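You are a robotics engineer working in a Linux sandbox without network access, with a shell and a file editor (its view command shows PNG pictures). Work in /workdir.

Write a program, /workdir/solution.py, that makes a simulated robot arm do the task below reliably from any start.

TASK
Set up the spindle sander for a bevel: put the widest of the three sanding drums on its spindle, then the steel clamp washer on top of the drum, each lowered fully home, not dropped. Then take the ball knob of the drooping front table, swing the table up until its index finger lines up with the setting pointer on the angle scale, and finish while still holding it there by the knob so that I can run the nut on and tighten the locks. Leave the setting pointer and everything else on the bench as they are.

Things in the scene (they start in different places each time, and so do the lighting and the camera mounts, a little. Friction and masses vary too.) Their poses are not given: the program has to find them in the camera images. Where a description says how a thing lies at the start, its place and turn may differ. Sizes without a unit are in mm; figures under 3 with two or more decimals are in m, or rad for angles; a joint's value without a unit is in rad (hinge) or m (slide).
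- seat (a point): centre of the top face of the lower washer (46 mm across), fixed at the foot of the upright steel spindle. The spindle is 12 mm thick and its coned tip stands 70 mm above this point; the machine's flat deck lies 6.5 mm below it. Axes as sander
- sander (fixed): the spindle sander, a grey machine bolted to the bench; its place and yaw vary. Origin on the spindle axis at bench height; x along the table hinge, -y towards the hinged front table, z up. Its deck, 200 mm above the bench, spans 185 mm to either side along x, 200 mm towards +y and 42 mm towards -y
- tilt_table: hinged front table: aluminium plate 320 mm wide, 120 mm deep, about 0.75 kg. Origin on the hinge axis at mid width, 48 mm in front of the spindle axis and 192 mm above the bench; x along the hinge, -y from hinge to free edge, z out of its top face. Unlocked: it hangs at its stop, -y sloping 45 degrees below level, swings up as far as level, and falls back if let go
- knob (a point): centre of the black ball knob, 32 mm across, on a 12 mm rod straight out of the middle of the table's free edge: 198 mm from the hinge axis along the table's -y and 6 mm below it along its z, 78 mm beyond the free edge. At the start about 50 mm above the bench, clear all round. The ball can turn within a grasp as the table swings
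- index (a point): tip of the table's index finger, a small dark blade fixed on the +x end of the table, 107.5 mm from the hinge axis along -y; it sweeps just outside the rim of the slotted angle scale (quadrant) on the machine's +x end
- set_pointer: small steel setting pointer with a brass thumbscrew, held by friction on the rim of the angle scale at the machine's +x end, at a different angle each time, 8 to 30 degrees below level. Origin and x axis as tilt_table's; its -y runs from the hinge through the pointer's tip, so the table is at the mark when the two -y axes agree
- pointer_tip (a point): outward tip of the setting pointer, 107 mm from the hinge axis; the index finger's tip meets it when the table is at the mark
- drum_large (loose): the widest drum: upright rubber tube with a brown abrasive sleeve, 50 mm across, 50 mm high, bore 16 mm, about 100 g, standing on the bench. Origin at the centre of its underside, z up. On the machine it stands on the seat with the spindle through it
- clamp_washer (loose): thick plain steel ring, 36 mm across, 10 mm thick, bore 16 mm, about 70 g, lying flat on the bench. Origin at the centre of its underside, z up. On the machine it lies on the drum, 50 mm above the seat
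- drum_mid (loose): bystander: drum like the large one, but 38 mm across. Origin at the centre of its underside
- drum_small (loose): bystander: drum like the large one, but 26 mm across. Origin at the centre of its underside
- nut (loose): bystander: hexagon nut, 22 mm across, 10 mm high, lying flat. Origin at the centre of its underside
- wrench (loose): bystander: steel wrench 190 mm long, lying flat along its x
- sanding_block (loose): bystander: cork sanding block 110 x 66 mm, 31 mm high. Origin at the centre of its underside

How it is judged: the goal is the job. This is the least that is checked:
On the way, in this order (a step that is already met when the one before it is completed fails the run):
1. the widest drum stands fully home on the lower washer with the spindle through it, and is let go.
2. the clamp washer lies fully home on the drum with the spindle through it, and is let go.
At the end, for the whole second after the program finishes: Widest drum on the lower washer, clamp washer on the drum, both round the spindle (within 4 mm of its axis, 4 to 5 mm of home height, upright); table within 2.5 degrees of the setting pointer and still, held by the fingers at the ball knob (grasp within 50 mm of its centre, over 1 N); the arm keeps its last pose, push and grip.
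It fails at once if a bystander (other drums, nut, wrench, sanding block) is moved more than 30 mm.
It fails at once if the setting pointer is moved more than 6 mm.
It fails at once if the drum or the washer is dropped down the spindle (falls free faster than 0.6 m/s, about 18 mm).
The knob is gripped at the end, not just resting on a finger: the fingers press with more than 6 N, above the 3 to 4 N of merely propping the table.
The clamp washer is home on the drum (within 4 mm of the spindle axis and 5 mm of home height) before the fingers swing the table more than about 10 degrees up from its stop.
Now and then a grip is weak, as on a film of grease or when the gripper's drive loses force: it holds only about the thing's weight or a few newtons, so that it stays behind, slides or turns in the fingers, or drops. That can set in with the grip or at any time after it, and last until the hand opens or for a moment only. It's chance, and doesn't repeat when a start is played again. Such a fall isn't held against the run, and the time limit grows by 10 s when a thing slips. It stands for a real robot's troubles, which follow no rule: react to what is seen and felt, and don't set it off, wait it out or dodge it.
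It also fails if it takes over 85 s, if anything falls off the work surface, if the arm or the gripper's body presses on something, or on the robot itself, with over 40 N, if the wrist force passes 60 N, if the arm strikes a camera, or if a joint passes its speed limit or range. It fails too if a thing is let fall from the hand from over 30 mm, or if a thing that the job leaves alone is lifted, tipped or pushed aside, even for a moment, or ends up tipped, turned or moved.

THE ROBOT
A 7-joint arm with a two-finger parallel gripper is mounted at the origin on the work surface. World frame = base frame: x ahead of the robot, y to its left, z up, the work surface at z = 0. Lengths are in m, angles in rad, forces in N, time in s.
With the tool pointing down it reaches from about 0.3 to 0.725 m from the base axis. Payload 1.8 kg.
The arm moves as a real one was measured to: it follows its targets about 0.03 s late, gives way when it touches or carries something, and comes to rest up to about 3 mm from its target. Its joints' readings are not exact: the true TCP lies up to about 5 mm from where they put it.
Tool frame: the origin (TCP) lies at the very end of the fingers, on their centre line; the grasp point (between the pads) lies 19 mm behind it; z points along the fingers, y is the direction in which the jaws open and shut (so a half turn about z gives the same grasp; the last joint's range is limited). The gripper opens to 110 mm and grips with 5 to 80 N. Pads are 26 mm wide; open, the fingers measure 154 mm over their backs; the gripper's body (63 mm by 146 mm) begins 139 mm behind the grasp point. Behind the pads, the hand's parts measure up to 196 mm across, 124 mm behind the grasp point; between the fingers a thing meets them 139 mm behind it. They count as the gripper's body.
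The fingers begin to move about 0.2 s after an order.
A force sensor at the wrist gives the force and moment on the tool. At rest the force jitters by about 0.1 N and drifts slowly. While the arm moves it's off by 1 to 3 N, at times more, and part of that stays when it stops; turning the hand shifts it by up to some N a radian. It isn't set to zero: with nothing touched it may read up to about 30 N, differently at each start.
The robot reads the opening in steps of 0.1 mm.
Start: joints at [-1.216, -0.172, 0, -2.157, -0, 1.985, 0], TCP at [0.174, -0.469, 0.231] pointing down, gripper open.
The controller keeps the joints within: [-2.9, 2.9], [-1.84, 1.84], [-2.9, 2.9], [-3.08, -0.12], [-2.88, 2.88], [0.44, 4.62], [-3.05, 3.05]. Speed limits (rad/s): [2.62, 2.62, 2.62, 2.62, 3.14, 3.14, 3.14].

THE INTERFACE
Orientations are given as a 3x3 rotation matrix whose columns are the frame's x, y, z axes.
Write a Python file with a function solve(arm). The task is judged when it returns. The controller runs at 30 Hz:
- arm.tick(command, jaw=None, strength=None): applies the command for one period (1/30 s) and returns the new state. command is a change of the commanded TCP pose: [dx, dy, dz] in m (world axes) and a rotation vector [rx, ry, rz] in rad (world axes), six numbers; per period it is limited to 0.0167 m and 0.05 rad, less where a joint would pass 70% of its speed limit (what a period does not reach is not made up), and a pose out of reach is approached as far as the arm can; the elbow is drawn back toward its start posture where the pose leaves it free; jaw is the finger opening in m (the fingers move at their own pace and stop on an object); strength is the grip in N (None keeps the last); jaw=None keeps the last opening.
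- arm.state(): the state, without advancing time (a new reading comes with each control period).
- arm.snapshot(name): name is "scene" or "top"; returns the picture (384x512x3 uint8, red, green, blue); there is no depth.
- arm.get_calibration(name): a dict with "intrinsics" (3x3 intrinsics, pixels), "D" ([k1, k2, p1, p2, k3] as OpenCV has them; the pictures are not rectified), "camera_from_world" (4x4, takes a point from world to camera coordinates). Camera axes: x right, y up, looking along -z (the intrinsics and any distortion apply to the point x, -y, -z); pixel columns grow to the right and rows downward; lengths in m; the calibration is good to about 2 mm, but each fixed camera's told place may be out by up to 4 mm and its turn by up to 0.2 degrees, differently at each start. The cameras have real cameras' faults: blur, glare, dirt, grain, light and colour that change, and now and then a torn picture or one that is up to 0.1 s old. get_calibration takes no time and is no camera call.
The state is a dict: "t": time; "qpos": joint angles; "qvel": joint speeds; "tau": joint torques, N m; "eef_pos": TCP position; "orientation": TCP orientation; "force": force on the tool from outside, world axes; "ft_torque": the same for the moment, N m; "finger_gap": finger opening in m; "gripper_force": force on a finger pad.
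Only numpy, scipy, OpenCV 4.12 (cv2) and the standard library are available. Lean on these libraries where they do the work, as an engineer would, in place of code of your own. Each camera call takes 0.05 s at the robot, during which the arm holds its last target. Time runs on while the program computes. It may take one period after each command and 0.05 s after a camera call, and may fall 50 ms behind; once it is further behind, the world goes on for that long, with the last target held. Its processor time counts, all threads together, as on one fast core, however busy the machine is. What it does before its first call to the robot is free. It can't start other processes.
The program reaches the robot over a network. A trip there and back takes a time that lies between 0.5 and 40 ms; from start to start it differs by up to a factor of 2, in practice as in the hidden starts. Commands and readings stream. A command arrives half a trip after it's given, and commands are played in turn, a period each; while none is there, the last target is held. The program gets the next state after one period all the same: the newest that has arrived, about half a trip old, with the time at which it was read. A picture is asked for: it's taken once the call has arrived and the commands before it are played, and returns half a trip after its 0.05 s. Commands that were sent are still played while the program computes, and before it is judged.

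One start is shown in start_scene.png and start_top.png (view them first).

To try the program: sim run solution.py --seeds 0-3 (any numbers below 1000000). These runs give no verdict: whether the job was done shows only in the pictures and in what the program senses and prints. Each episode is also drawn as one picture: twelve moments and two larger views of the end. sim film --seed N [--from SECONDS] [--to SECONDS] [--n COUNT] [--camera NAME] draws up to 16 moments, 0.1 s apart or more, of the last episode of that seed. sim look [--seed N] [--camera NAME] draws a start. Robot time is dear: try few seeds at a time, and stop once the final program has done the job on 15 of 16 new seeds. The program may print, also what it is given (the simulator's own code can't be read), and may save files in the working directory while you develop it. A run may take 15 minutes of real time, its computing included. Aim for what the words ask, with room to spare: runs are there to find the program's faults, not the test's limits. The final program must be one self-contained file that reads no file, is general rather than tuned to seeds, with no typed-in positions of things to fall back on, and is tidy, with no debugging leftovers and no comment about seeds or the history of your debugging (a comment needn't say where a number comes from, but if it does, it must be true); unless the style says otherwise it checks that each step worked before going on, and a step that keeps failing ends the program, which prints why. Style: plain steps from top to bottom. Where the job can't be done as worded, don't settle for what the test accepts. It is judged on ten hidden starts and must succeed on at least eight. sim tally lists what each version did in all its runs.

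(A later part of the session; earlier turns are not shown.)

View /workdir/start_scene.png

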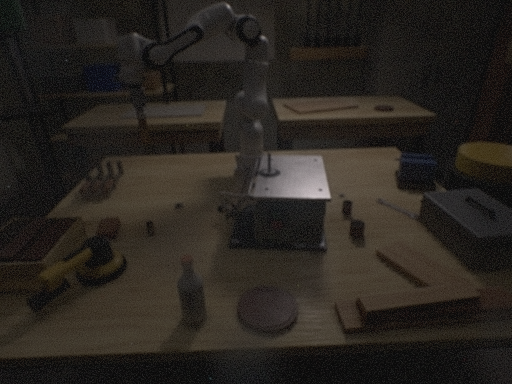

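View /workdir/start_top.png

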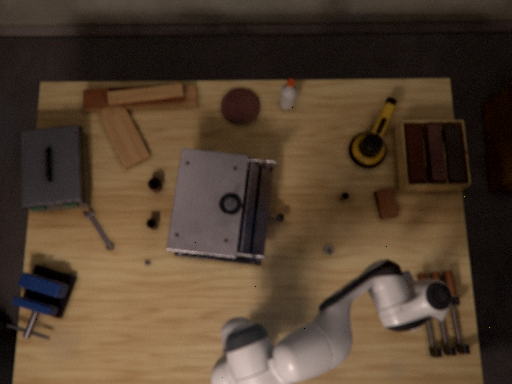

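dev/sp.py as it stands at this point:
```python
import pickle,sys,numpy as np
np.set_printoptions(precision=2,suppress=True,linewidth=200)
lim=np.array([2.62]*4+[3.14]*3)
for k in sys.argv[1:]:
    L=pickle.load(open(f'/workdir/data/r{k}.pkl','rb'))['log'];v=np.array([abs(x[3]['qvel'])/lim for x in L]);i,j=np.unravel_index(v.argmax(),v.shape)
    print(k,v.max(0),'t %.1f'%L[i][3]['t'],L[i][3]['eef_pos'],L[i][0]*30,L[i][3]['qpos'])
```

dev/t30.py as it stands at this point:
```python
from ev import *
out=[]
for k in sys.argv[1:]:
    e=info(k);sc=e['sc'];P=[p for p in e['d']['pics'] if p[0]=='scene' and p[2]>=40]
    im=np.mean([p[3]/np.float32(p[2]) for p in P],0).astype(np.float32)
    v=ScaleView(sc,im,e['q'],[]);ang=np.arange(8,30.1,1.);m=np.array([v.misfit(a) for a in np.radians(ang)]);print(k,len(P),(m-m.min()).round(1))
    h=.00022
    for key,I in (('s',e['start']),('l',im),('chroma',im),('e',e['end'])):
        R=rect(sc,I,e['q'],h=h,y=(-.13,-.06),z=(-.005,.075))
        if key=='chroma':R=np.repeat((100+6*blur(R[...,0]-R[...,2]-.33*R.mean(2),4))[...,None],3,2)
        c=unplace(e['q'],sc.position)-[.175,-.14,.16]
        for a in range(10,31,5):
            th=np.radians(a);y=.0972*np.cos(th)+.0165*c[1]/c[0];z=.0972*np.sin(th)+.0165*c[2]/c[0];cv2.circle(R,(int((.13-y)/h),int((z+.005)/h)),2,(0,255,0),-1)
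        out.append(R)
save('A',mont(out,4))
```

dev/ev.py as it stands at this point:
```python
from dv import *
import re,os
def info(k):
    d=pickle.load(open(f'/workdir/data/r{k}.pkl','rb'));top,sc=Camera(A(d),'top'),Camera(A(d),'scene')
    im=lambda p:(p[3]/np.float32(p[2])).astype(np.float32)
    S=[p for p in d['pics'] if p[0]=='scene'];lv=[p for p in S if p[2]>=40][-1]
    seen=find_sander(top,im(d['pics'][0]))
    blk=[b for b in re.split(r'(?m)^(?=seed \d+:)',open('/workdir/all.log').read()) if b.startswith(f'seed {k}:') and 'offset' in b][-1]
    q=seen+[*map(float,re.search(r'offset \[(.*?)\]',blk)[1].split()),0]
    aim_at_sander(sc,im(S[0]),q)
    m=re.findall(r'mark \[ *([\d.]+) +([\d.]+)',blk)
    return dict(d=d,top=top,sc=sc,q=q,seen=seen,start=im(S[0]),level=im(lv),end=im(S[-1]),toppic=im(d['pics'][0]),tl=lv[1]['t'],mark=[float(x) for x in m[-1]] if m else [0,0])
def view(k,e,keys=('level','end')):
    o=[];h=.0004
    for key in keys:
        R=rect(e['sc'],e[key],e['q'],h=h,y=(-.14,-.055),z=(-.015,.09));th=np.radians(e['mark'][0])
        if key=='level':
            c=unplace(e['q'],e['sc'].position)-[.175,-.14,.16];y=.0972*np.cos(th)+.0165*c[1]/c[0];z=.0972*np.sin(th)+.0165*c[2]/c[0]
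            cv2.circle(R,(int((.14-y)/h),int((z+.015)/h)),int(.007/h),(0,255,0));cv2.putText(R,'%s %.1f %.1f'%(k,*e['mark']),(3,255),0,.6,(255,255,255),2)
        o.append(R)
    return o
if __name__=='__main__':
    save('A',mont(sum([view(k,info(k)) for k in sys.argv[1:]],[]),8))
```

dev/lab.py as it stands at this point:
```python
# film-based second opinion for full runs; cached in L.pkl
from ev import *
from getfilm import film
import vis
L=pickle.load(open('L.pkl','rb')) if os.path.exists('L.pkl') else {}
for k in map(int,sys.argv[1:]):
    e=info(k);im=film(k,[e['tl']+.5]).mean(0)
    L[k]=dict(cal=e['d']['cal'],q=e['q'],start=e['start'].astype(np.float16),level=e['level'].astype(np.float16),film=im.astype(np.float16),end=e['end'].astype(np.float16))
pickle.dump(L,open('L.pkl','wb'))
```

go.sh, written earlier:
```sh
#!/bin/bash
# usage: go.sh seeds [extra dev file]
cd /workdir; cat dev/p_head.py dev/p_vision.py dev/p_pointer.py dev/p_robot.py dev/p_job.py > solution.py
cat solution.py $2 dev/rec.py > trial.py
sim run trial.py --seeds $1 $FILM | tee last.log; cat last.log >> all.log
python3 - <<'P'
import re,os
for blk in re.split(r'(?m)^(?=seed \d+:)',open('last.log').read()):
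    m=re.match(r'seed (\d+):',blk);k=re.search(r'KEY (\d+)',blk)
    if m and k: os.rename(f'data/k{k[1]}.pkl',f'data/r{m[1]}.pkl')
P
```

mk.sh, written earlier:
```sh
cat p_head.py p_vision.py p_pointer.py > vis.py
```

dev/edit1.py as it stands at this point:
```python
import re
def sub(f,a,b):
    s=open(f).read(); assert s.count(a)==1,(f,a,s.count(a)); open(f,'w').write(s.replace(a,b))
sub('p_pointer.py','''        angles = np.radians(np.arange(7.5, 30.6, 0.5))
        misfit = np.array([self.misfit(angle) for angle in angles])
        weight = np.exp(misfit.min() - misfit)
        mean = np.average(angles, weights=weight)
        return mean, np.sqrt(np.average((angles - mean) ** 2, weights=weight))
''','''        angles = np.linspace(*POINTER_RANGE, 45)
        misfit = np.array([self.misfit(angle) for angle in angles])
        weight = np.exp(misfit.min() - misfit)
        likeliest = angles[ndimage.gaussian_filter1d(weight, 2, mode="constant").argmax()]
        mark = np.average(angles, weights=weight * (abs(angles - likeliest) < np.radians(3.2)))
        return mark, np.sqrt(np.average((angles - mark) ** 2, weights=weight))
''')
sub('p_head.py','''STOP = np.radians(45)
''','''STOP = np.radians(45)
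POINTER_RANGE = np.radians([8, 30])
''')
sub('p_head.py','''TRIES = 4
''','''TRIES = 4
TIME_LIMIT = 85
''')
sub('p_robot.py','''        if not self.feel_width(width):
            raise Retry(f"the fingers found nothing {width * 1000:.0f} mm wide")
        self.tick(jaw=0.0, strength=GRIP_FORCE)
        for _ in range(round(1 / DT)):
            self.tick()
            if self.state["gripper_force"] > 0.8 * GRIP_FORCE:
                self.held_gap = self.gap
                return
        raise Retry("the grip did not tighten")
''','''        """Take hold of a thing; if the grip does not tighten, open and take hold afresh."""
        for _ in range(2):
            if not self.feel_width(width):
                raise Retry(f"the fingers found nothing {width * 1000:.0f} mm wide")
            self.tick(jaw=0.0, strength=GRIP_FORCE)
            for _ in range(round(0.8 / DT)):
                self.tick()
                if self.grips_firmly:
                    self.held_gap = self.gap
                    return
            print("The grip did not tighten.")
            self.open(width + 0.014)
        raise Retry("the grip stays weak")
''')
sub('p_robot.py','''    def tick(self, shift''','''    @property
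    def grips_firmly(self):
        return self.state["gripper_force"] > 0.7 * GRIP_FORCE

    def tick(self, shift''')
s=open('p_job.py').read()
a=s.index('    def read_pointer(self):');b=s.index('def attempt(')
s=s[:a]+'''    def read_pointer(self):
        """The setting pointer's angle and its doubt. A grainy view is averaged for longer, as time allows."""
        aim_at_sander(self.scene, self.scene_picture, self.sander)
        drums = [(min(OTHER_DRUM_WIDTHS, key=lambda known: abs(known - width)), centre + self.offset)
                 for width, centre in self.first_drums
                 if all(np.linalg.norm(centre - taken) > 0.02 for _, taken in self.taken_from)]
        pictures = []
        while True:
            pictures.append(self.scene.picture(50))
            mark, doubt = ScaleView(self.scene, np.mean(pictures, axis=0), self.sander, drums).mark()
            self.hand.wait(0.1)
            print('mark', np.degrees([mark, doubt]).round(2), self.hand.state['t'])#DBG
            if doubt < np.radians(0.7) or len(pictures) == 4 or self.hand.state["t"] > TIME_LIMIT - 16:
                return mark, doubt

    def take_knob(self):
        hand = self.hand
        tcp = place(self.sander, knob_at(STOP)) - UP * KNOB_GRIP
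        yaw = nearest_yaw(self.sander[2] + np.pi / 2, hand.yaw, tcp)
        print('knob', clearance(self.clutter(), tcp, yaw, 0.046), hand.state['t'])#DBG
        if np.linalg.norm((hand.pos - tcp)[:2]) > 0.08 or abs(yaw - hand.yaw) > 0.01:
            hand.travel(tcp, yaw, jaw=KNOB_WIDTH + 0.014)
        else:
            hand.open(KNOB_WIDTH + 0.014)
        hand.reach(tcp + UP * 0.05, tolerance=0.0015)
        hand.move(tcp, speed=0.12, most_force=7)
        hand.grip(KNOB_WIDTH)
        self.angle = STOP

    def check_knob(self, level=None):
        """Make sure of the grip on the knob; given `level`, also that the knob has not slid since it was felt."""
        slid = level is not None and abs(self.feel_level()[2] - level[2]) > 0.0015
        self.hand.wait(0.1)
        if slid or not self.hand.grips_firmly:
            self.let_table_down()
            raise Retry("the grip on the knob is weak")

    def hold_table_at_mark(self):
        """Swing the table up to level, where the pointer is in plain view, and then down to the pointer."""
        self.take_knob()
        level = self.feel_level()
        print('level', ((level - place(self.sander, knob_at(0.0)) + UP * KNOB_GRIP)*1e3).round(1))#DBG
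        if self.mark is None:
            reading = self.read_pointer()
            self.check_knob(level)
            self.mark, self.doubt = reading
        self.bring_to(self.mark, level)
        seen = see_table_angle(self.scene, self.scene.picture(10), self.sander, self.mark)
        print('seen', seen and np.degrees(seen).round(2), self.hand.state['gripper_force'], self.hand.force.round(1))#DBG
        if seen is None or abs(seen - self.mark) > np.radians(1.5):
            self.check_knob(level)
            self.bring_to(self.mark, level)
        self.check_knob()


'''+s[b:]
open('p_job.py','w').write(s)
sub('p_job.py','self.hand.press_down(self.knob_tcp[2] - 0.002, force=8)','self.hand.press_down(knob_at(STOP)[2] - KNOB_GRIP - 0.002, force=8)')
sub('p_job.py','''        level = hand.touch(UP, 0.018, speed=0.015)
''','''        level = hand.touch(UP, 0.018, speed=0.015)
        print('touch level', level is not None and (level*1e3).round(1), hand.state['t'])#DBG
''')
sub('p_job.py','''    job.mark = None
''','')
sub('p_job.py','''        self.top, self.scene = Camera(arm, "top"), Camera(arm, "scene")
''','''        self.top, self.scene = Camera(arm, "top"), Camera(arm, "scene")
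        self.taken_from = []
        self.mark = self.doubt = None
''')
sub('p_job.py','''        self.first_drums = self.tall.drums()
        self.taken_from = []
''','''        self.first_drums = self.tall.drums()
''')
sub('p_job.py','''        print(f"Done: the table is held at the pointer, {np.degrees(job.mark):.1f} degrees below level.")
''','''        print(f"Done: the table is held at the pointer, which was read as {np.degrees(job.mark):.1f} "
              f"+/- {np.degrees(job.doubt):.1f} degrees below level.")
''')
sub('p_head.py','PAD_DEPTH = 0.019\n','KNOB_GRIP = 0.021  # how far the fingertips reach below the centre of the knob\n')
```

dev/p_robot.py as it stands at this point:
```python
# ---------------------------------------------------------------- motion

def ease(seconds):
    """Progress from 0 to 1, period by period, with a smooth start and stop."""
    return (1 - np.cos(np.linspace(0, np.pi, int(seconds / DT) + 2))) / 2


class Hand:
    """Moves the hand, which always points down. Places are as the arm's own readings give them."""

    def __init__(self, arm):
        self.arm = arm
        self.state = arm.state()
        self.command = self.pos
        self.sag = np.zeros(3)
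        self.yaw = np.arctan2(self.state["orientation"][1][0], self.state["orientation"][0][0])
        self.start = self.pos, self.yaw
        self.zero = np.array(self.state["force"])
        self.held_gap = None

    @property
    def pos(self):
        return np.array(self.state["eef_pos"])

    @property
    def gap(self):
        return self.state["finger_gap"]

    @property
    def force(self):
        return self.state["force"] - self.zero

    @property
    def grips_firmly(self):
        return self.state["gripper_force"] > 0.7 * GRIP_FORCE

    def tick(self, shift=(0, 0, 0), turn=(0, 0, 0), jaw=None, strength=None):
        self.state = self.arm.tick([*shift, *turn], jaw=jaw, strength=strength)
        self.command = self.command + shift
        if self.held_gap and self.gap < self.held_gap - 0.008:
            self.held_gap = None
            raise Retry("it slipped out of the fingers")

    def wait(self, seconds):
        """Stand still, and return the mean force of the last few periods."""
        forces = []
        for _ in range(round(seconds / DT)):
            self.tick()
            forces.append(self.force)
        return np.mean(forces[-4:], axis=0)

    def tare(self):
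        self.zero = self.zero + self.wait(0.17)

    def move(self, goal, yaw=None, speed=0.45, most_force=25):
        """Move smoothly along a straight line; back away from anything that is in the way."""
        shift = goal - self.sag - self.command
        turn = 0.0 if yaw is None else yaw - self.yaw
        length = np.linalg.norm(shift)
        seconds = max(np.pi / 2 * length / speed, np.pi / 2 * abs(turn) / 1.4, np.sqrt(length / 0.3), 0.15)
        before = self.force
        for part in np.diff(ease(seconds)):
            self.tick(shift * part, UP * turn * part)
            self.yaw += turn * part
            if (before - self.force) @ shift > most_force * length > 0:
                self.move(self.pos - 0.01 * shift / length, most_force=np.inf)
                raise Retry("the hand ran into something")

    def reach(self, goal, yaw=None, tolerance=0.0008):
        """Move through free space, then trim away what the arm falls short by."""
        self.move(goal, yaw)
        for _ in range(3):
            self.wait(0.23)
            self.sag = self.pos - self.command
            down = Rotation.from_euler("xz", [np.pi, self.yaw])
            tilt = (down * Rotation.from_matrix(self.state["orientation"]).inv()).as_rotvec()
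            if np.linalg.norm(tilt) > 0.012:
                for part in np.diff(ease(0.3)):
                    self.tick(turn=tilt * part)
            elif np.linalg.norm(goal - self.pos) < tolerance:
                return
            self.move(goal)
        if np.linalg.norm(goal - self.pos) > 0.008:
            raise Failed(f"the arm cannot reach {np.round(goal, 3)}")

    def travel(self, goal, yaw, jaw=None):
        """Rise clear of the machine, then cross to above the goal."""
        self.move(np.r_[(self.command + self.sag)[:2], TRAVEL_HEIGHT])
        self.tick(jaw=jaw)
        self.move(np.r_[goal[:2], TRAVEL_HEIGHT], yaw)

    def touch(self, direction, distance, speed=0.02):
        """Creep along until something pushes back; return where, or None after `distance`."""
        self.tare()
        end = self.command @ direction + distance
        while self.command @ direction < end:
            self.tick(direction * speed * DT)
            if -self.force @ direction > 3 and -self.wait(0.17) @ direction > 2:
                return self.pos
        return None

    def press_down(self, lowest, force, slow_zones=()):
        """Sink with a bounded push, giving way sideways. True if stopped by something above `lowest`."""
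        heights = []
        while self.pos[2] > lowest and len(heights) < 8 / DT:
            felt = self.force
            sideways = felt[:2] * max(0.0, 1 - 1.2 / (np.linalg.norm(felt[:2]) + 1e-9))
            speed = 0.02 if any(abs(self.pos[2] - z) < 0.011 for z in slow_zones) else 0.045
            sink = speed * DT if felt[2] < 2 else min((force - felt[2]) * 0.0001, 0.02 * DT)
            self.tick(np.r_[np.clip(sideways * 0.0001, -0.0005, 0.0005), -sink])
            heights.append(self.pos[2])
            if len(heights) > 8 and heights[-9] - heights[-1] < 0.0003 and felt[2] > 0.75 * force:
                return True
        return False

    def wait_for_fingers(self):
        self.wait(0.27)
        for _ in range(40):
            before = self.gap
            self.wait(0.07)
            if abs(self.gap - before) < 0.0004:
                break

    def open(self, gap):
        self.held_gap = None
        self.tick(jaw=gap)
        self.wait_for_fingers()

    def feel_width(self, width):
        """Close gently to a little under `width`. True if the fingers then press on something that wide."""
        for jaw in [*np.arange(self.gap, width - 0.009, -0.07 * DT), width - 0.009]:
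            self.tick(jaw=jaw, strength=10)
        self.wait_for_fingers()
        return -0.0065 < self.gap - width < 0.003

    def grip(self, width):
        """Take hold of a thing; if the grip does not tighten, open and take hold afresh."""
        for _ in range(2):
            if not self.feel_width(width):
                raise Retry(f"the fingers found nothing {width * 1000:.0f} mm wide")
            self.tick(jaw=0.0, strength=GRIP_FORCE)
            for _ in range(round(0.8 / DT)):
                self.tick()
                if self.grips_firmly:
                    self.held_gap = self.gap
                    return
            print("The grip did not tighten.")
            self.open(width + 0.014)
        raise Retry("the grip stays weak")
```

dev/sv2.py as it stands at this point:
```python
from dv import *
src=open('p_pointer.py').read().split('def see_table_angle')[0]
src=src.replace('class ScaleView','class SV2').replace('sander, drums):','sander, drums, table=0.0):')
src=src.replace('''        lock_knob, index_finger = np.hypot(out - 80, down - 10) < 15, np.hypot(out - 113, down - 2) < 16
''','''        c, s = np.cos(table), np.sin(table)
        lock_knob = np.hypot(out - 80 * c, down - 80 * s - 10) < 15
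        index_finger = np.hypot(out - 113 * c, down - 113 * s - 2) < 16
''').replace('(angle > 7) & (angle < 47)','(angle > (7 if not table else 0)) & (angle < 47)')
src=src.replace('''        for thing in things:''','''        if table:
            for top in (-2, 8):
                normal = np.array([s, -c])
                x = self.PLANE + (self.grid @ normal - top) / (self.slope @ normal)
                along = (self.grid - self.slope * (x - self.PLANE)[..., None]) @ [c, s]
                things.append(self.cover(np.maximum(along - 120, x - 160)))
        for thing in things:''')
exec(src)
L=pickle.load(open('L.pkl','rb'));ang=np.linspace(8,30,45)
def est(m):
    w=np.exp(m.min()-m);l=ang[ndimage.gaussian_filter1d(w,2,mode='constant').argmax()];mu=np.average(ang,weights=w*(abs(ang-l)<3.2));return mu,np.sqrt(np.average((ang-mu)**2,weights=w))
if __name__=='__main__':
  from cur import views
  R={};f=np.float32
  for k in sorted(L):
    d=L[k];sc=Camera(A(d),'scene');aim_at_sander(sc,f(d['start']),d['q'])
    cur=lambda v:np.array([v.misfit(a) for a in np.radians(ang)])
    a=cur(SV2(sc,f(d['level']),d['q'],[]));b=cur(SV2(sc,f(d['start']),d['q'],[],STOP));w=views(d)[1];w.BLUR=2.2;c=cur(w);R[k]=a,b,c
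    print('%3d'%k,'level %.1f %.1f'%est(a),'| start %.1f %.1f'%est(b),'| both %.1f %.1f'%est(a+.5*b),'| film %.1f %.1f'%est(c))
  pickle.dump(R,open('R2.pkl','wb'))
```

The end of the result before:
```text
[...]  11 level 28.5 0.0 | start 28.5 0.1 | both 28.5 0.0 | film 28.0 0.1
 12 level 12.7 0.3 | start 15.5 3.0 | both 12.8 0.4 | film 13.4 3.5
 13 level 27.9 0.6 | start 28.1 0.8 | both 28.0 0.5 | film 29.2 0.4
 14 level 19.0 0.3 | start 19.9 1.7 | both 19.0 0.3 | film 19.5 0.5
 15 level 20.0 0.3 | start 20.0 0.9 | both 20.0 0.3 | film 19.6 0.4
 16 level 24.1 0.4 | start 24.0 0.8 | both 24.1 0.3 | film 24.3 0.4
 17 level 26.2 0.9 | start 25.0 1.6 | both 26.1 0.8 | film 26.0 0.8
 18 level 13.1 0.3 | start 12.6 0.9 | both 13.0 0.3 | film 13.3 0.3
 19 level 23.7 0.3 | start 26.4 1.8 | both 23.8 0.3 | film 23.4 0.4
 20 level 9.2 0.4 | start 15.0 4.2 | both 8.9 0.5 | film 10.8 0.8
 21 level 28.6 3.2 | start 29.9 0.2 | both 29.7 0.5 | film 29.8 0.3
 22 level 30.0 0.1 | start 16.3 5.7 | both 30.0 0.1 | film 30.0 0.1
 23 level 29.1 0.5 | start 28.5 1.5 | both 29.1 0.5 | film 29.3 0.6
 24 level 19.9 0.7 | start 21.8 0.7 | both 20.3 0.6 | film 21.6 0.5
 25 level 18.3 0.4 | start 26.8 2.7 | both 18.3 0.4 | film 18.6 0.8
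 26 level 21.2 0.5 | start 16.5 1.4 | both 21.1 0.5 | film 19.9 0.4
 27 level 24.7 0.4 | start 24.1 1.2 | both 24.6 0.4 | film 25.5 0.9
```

```bash
cd /workdir/dev; cat > t37.py <<'E'
from sv2 import *
R=pickle.load(open('R2.pkl','rb'))
G=[]
for k,(a,b,c) in R.items():
    t=est(a+c+.3*b)[0];near=abs(ang-t)<2;far=abs(ang-t)>3
    G.append([k,t,a[far].min()-a[near].min(),b[far].min()-b[near].min(),c[far].min()-c[near].min()])
np.set_printoptions(precision=1);print(np.array(G))
E
python3 t37.py
```

```text
[[ 0.  27.8 10.  -9.9  8.5]
 [ 1.  12.1 13.4  3.5 12.9]
 [ 3.  18.6  3.4  2.4  4.6]
 [ 4.  15.9 18.   1.4 20.2]
 [ 5.  17.  10.1  3.   9.8]
 [ 6.  21.6 12.   1.6 12.2]
 [ 7.  27.7 15.   7.3 11.4]
 [ 8.  15.9 16.7 -3.4  2.9]
 [ 9.  28.6  5.9 -0.6  7.5]
 [10.  11.5 24.   9.4 20.5]
 [11.  28.5 59.9 41.7 38.6]
 [12.  12.8 11.9 -0.8 -0.3]
 [13.  28.9  5.7  5.7 16.1]
 [14.  19.1 20.4  0.9  6.4]
 [15.  19.8 20.   3.7 14.9]
 [16.  24.2 18.4  6.1 15.3]
 [17.  26.1  3.5  0.8  4.9]
 [18.  13.2 21.1  6.  25.5]
 [19.  23.6 35.7 -0.7 21.4]
 [20.   9.3 24.2  0.   2.3]
 [21.  29.9  1.9 11.9 10.3]
 [22.  30.  22.8 -1.  16.1]
 [23.  29.3  8.4  2.5  5.9]
 [24.  21.   3.9  7.2  7.8]
 [25.  18.4 13.4 -4.7  6.5]
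 [26.  20.4  9.  -2.9 15. ]
 [27.  25.  11.3  1.8  4. ]]
```

```bash
cd /workdir/dev; cat > edit6.py <<'E'
exec(open('edit1.py').read().split("sub('p_pointer")[0])
sub('p_robot.py','''class Hand:
''','''def overhead(spot):
    """The place high above a spot: clear of the spindle, but lower far out, where the arm is nearly stretched."""
    return np.r_[spot[:2], TRAVEL_HEIGHT - 1.5 * max(0.0, np.linalg.norm(spot[:2]) - 0.68)]


class Hand:
''')
sub('p_robot.py','self.move(np.r_[(self.command + self.sag)[:2], TRAVEL_HEIGHT])','self.move(overhead(self.command + self.sag))')
sub('p_robot.py','self.move(np.r_[goal[:2], TRAVEL_HEIGHT], yaw)','self.move(overhead(goal), yaw)')
sub('p_robot.py','abs(turn) / 1.4','abs(turn) / 1.2')
E
python3 edit6.py; ./go.sh 37,38,28 | grep -v -e KEY -e printed -e drawn; python3 sp.py 37 38 28; sh mk.sh; OMP_NUM_THREADS=1 python3 t30.py 38 28 37
```

View /tmp/A.png

```text
seed 37: ran (61.3 s, 2.92 s of it while the program computed)
  peaks (forces smoothed over 0.04 s; joint_speed as a share of its limit): {'wrist_N': 6.59, 'joint_speed': 0.62}
    offset [-0.0009805  -0.00479671]
    pick drum [ 0.44714846 -0.36198973  0.015     ] 1.2566370614359172 0.08688079938566849 0.025563652234500425 12.375
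    press True [-0.4 -0.  -0.3] [-0.6  0.5  5.7] 25.175
    pick washer [0.59711225 0.39779906 0.002     ] 1.2566370614359172 0.14948723349056603 0.04160392042406719 27.075
    press True [-0.1 -0.1  0. ] [-1.2  0.3  5.7] 40.6833
    knob 0.08997422562573754 42.5833
    touch level [ 579.4 -295.6  165.2] 50.4833
    level [-2.2  0.   0.2]
    mark [15.74  0.73] 53.3667
    mark [15.59  0.7 ] 56.2417
    touch level [ 579.4 -295.6  165.2] 57.5083
    seen 14.99 30.05332985892892 [-0.1 -0.7  1.1]
    Done: the table is held at the pointer, which was read as 15.6 +/- 0.7 degrees below level.
seed 38: ran (65.01 s, 2.78 s of it while the program computed)
  peaks (forces smoothed over 0.04 s; joint_speed as a share of its limit): {'wrist_N': 7.6, 'joint_speed': 0.61}
    offset [-0.00298263 -0.00609808]
    pick drum [ 0.47504699 -0.31233904  0.015     ] -0.48869219055841207 0.09310956462587225 0.023404045643291654 11.8417
    press True [ 0.5 -0.7 -0.4] [-1.2 -0.5  5.7] 24.9
    pick washer [ 0.40254981 -0.50371291  0.002     ] 0.8377580409572782 0.25258996633407044 0.011826411153200518 26.8
    press True [2.1 2.1 0.1] [0.  0.6 5.8] 41.4
    knob -0.007049753604154269 43.3
    touch level [ 480.5 -181.5  164.8] 51.0333
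    level [-1.4  0.3 -0.2]
    mark [18.38  5.17] 54.0917
    mark [9.9  6.12] 57.2167
    mark [9.91 6.01] 60.2
    touch level [ 480.4 -181.5  164.7] 61.4667
    seen 10.11 30.057210149243474 [ 0.3 -0.1  0.8]
    Done: the table is held at the pointer, which was read as 9.9 +/- 6.0 degrees below level.
seed 28: ran (63.52 s, 2.3 s of it while the program computed)
  peaks (forces smoothed over 0.04 s; joint_speed as a share of its limit): {'wrist_N': 7.48, 'joint_speed': 0.56}
    offset [ 0.00303067 -0.00778974]
    pick drum [ 0.61206412 -0.35323746  0.015     ] 0.06981317007977318 0.03185086570618415 0.02599542375914945 11.2417
    press True [-0.2  0.1 -0.5] [-1.2 -0.1  5.9] 23.7083
    pick washer [ 0.5326676  -0.35968966  0.002     ] 0.4886921905584123 0.019058945930745433 0.024632302561512727 25.6083
    press True [ 1.1  0.5 -0.5] [-0.1  0.7  5.9] 38.2667
    knob 0.0019316005953522505 40.1667
    touch level [ 551.  -330.7  165.3] 48.9333
    level [-3.1 -0.3  0.3]
    mark [19.21  1.82] 51.8167
    mark [19.18  1.65] 54.725
    mark [19.18  1.63] 57.625
    touch level [ 551.  -330.6  165.3] 58.925
    seen 18.78 30.053806761279702 [-0.1 -0.2  1.3]
    Done: the table is held at the pointer, which was read as 19.2 +/- 1.6 degrees below level.
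3 run
37 [0.21 0.29 0.18 0.39 0.08 0.34 0.62] t 13.7 [ 0.5  -0.21  0.33] [-0.15 -0.41  0.    0.    0.    1.18] [-0.28 -0.05 -0.12 -1.77 -0.01  1.71 -1.21]
38 [0.24 0.31 0.22 0.4  0.13 0.36 0.61] t 28.5 [ 0.43 -0.22  0.33] [-0.05 -0.45  0.    0.    0.    1.04] [-0.06 -0.25 -0.36 -1.96 -0.09  1.73 -0.59]
28 [0.18 0.45 0.18 0.56 0.07 0.34 0.47] t 18.4 [ 0.59 -0.29  0.3 ] [-0.14  0.35  0.05  0.    0.    0.  ] [-0.47  0.33  0.01 -1.33  0.    1.65 -0.53]
38 3 [ 1.9  0.   1.1  3.8  5.7  6.3  6.3  6.5  7.6  9.4 10.6 10.8 10.8 11.5 13.  14.8 15.9 16.1 15.1 13.5 12.1 11.3 10.8]
28 3 [13.4 13.8 13.3 11.1  7.3  4.6  6.   9.6 10.6  7.4  2.4  0.   1.5  3.5  4.4  3.8  2.8  3.6  7.1 10.8 13.  13.5 13.4]
37 2 [24.4 23.  20.2 16.3 11.6  6.6  2.6  0.1  0.   1.8  4.8  8.3 12.  15.9 19.7 23.  25.2 26.3 26.3 25.5 24.3 23.5 23.4]
```

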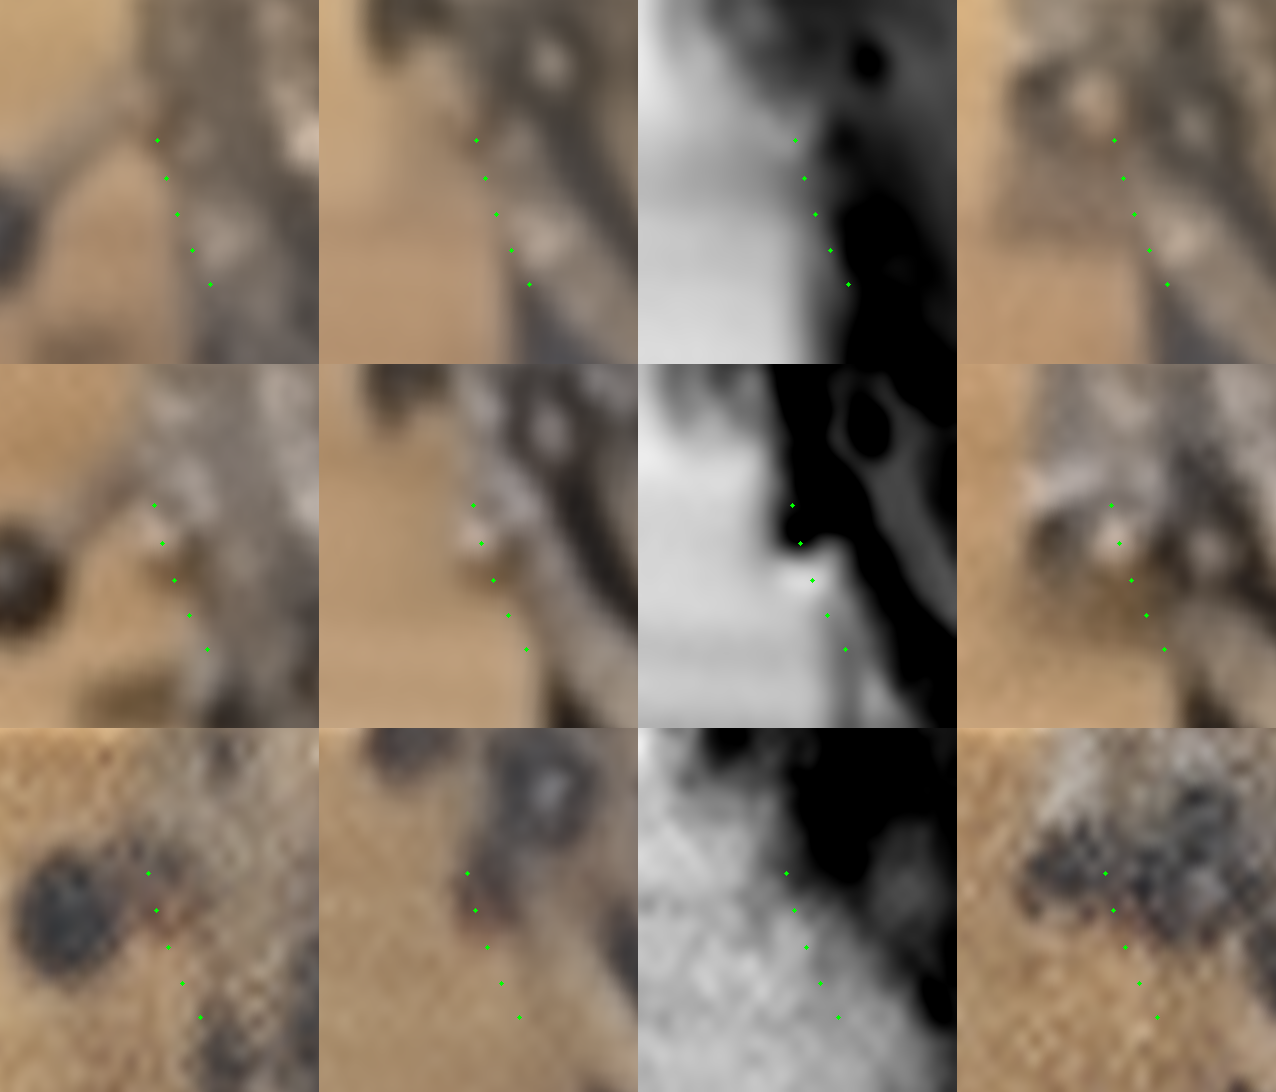

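```bash
cd /workdir/dev; cat > t38.py <<'E'
from ev import *
def drums_of(e):
    q=e['seen'];arm=lattice([-0.1,0.6],[-0.12,0.12],[0.2,0.7]).reshape(-1,3)
    hb=[place(q,p) for p in MACHINE]+[place([0,0,-1.216],arm)]
    return Map(e['top'],e['toppic'],DRUM.height,hb).drums()
if __name__=='__main__':
  out=[]
  for k in sys.argv[1:]:
    e=info(k);dr=drums_of(e);print(k,e['d']['log'][0][3]['t'],[(round(w*1e3),unplace(e['seen'],[*c,0])[:2].round(3)) for w,c in dr])
    I=cv2.resize(e['toppic'][90:300,60:450],None,fx=2,fy=2,interpolation=cv2.INTER_CUBIC)
    for w,c in dr:cv2.circle(I,tuple(((e['top'].project([*c,.05])-[60,90])*2).astype(int)),20,(0,255,0))
    out.append(I)
  save('A',mont(out,2))
E
OMP_NUM_THREADS=1 python3 t38.py 38 28 37 20 21 22 23 27
```

View /tmp/A.png

```text
38 3.2417 [(44, array([-0.015, -0.375])), (36, array([0.023, 0.32 ])), (30, array([-0.041, -0.152])), (27, array([-0.127,  0.326])), (24, array([0.08 , 0.299])), (22, array([-0.039,  0.411]))]
28 2.975 [(46, array([ 0.052, -0.278])), (41, array([0.111, 0.437])), (27, array([0.055, 0.519]))]
37 3.8417 [(51, array([-0.144, -0.301])), (40, array([-0.355,  0.745])), (36, array([-0.167, -0.369])), (24, array([-0.066,  0.396]))]
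20 1.875 [(45, array([-0.041, -0.496])), (34, array([0.056, 0.398])), (23, array([ 0.041, -0.464]))]
21 1.875 [(49, array([ 0.131, -0.219])), (41, array([ 0.142, -0.323])), (23, array([-0.066,  0.454])), (22, array([-0.241,  0.469]))]
22 2.1083 [(46, array([-0.139, -0.267])), (34, array([-0.073, -0.316])), (33, array([-0.103,  0.422])), (22, array([0.006, 0.423])), (19, array([-0.226,  0.453]))]
23 1.9917 [(45, array([ 0.115, -0.377])), (35, array([-0.112,  0.362])), (33, array([-0.03 , -0.406])), (27, array([-0.042, -0.17 ])), (24, array([-0.109, -0.594]))]
27 2.1417 [(47, array([-0.004,  0.258])), (36, array([0.001, 0.397])), (32, array([-0.06 , -0.582])), (28, array([-0.048, -0.18 ])), (22, array([-0.034, -0.444]))]
```

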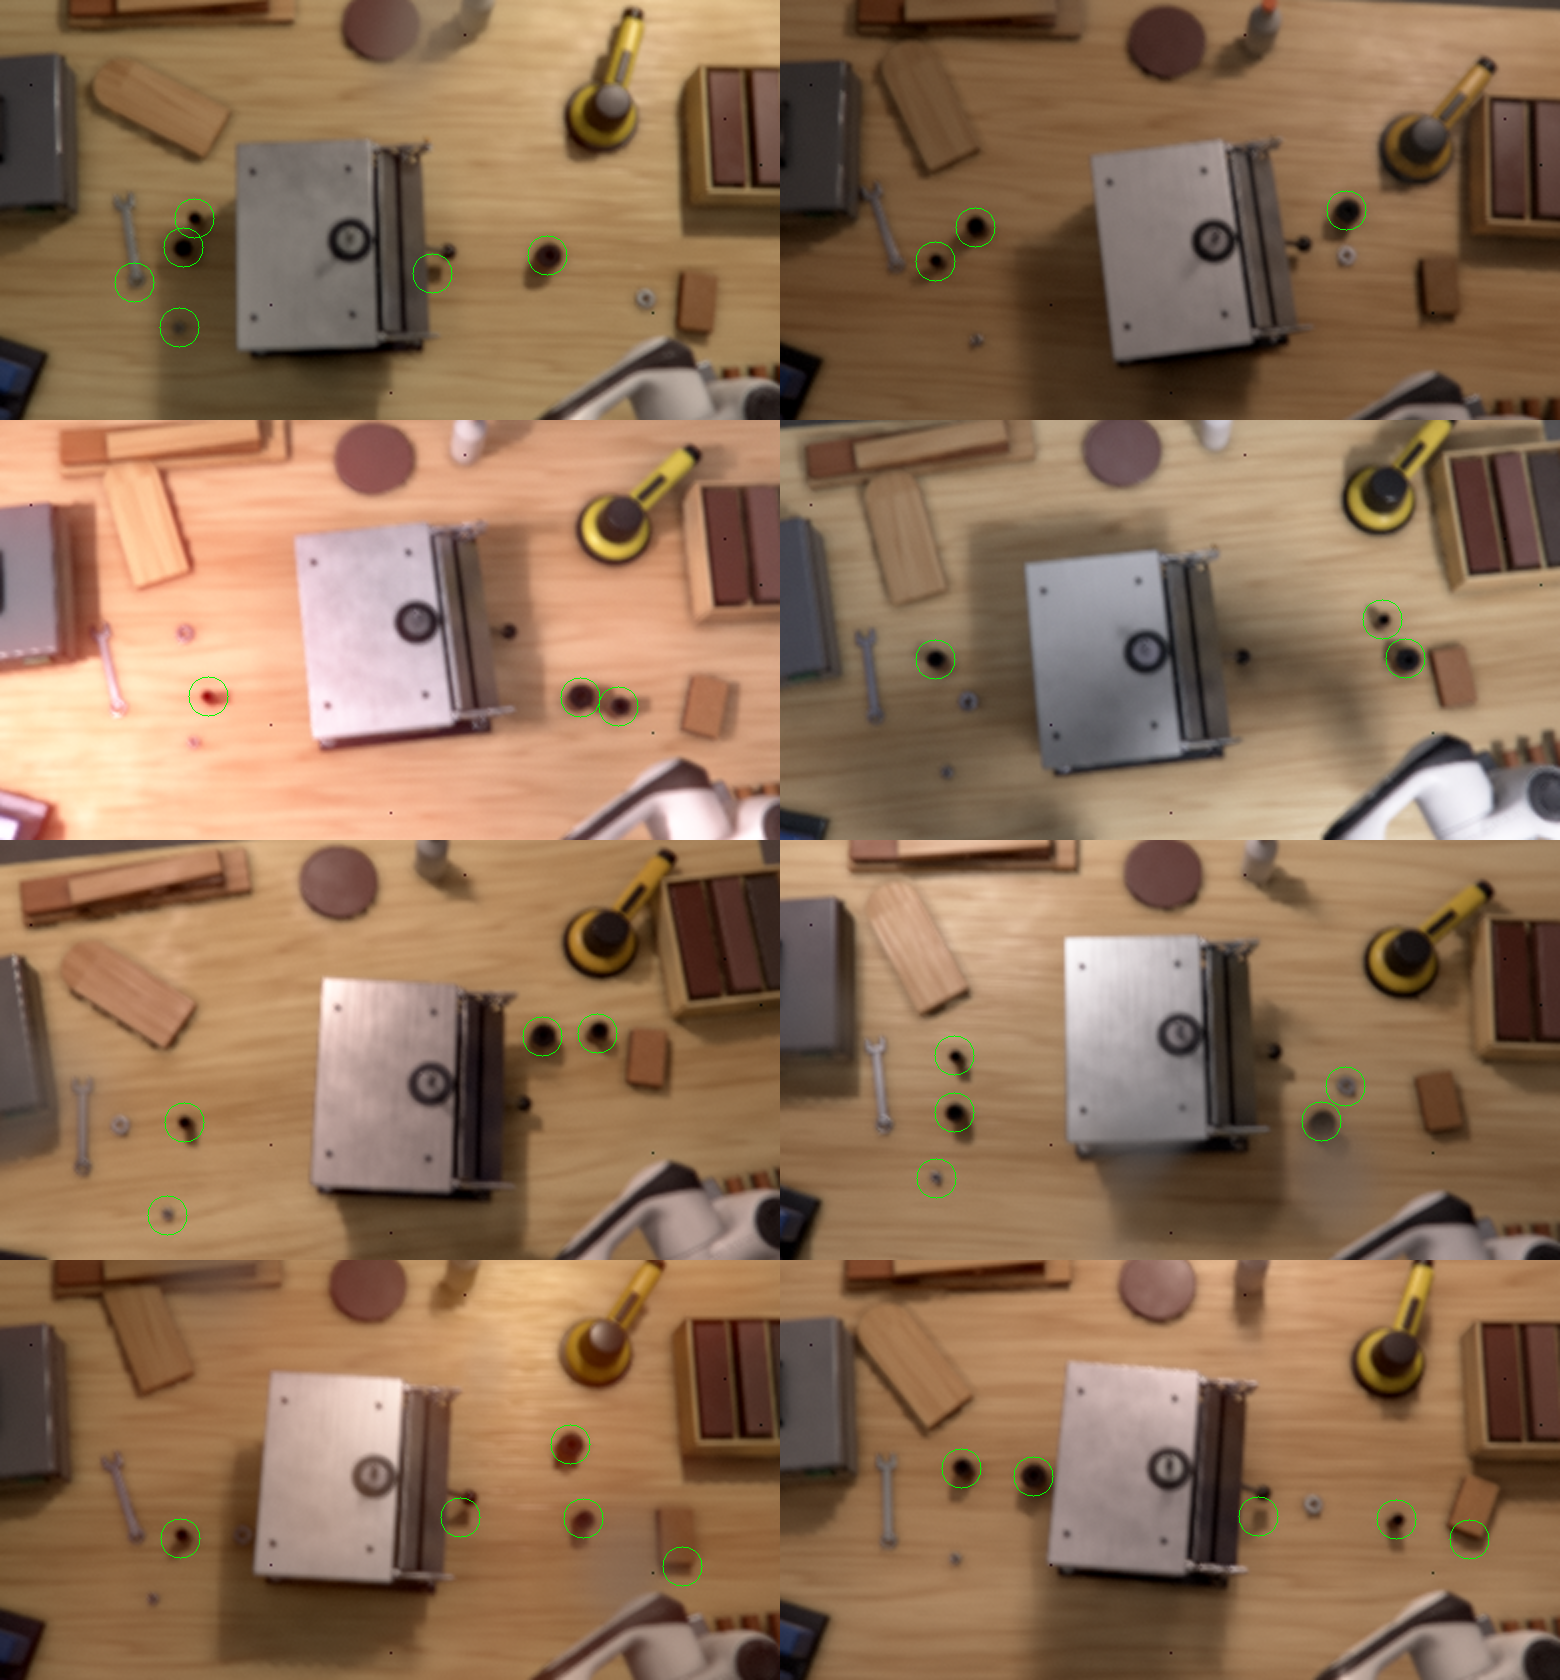

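```bash
cd /workdir/dev; OMP_NUM_THREADS=1 python3 lab.py 28 37 38; python3 - <<'E'
s=open('sv2.py').read()
s=s.replace('''along - 120, x - 160)))
''','''along - 120, x - 160)))
            sight1 = sight / np.linalg.norm(sight, axis=-1, keepdims=True)
            off = lambda p: np.linalg.norm(np.cross(p - points, sight1), axis=-1) * 1000
            things.insert(1, self.cover(np.min([off(on_table(table, 0, o, KNOB_BELOW)) for o in np.arange(0.12, 0.19, 0.005)], axis=0) - 6))
            things.insert(2, self.cover(off(knob_at(table)) - 16))
''')
open('sv2.py','w').write(s)
E
OMP_NUM_THREADS=1 python3 sv2.py; python3 t37.py | awk '{printf "%s%s", $0, (NR%2?"    ":"\n")}'
```

```text
  0 level 28.0 0.5 | start 27.8 0.4 | both 27.9 0.4 | film 27.6 0.6
  1 level 12.2 0.3 | start 12.0 0.4 | both 12.1 0.3 | film 12.0 0.4
  3 level 18.0 1.1 | start 20.7 2.2 | both 18.2 0.9 | film 19.0 0.8
  4 level 15.7 0.4 | start 15.0 2.4 | both 15.7 0.4 | film 15.9 0.3
  5 level 17.1 0.5 | start 16.8 0.5 | both 17.0 0.4 | film 16.7 0.5
  6 level 21.7 0.6 | start 20.6 1.0 | both 21.5 0.4 | film 21.6 0.4
  7 level 27.4 0.5 | start 27.7 0.7 | both 27.5 0.4 | film 27.9 0.3
  8 level 15.8 0.4 | start 8.8 0.3 | both 15.5 0.5 | film 16.9 0.9
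  9 level 28.8 0.7 | start 27.9 1.2 | both 28.7 0.6 | film 28.5 0.5
 10 level 11.5 0.2 | start 10.8 0.3 | both 11.3 0.3 | film 11.5 0.3
 11 level 28.5 0.0 | start 28.5 0.1 | both 28.5 0.0 | film 28.0 0.1
 12 level 12.7 0.3 | start 15.4 1.2 | both 12.8 0.4 | film 13.4 3.5
 13 level 27.9 0.6 | start 28.3 0.8 | both 28.0 0.5 | film 29.2 0.4
 14 level 19.0 0.3 | start 18.7 0.5 | both 18.9 0.3 | film 19.5 0.5
 15 level 20.0 0.3 | start 19.6 0.4 | both 19.9 0.2 | film 19.6 0.4
 16 level 24.1 0.4 | start 24.4 0.5 | both 24.2 0.3 | film 24.3 0.4
 17 level 26.2 0.9 | start 24.9 1.5 | both 26.1 0.8 | film 26.0 0.8
 18 level 13.1 0.3 | start 13.0 0.4 | both 13.0 0.3 | film 13.3 0.3
 19 level 23.7 0.3 | start 20.7 0.4 | both 23.7 0.2 | film 23.4 0.4
 20 level 9.2 0.4 | start 8.1 7.9 | both 8.8 0.5 | film 10.8 0.8
 21 level 28.6 3.2 | start 29.9 0.2 | both 29.7 0.5 | film 29.8 0.3
 22 level 30.0 0.1 | start 29.6 7.6 | both 30.0 0.1 | film 30.0 0.1
 23 level 29.1 0.5 | start 28.7 3.2 | both 29.2 0.5 | film 29.3 0.6
 24 level 19.9 0.7 | start 21.7 0.9 | both 20.2 0.6 | film 21.6 0.5
 25 level 18.3 0.4 | start 16.8 1.4 | both 18.3 0.4 | film 18.6 0.8
 26 level 21.2 0.5 | start 21.3 1.1 | both 21.2 0.5 | film 19.9 0.4
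 27 level 24.7 0.4 | start 23.2 0.4 | both 24.2 0.4 | film 25.5 0.9
 28 level 19.2 1.7 | start 22.1 1.9 | both 19.2 1.3 | film 20.9 4.1
 37 level 15.4 0.8 | start 17.5 1.9 | both 15.7 0.8 | film 17.1 0.9
 38 level 9.2 0.7 | start 9.5 0.5 | both 9.3 0.5 | film 9.7 3.1
[[  0.   27.8  10.   15.    8.5]     [  1.   12.1  13.4   9.6  12.9]
 [  3.   18.6   3.4   0.4   4.6]     [  4.   15.9  18.    1.1  20.2]
 [  5.   16.9  10.1   6.4   9.8]     [  6.   21.6  12.    2.6  12.2]
 [  7.   27.7  15.    6.8  11.4]     [  8.   15.9  16.7 -10.5   2.9]
 [  9.   28.6   5.9   1.9   7.5]     [ 10.   11.5  24.   26.8  20.5]
 [ 11.   28.5  59.9  41.7  38.6]     [ 12.   12.8  11.9  -0.6  -0.3]
 [ 13.   28.9   5.7   6.   16.1]     [ 14.   19.1  20.4   8.6   6.4]
 [ 15.   19.8  20.   14.   14.9]     [ 16.   24.2  18.4  10.   15.3]
 [ 17.   26.1   3.5   0.9   4.9]     [ 18.   13.2  21.1  15.1  25.5]
 [ 19.   23.6  35.7  -4.1  21.4]     [ 20.    9.3  24.2   2.6   2.3]
 [ 21.   29.9   1.9  11.9  10.3]     [ 22.   30.   22.8   3.1  16.1]
 [ 23.   29.3   8.4   0.8   5.9]     [ 24.   21.    6.    4.5   8.2]
 [ 25.   18.4  13.4   1.2   6.5]     [ 26.   20.4   9.    1.8  15. ]
 [ 27.   24.8  13.4   6.3   4.3]     [ 28.   19.3   2.9  -0.4   0.2]
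 [ 37.   16.3   4.5   0.7   5.3]     [ 38.    9.2   6.    6.9   0.7]]
```

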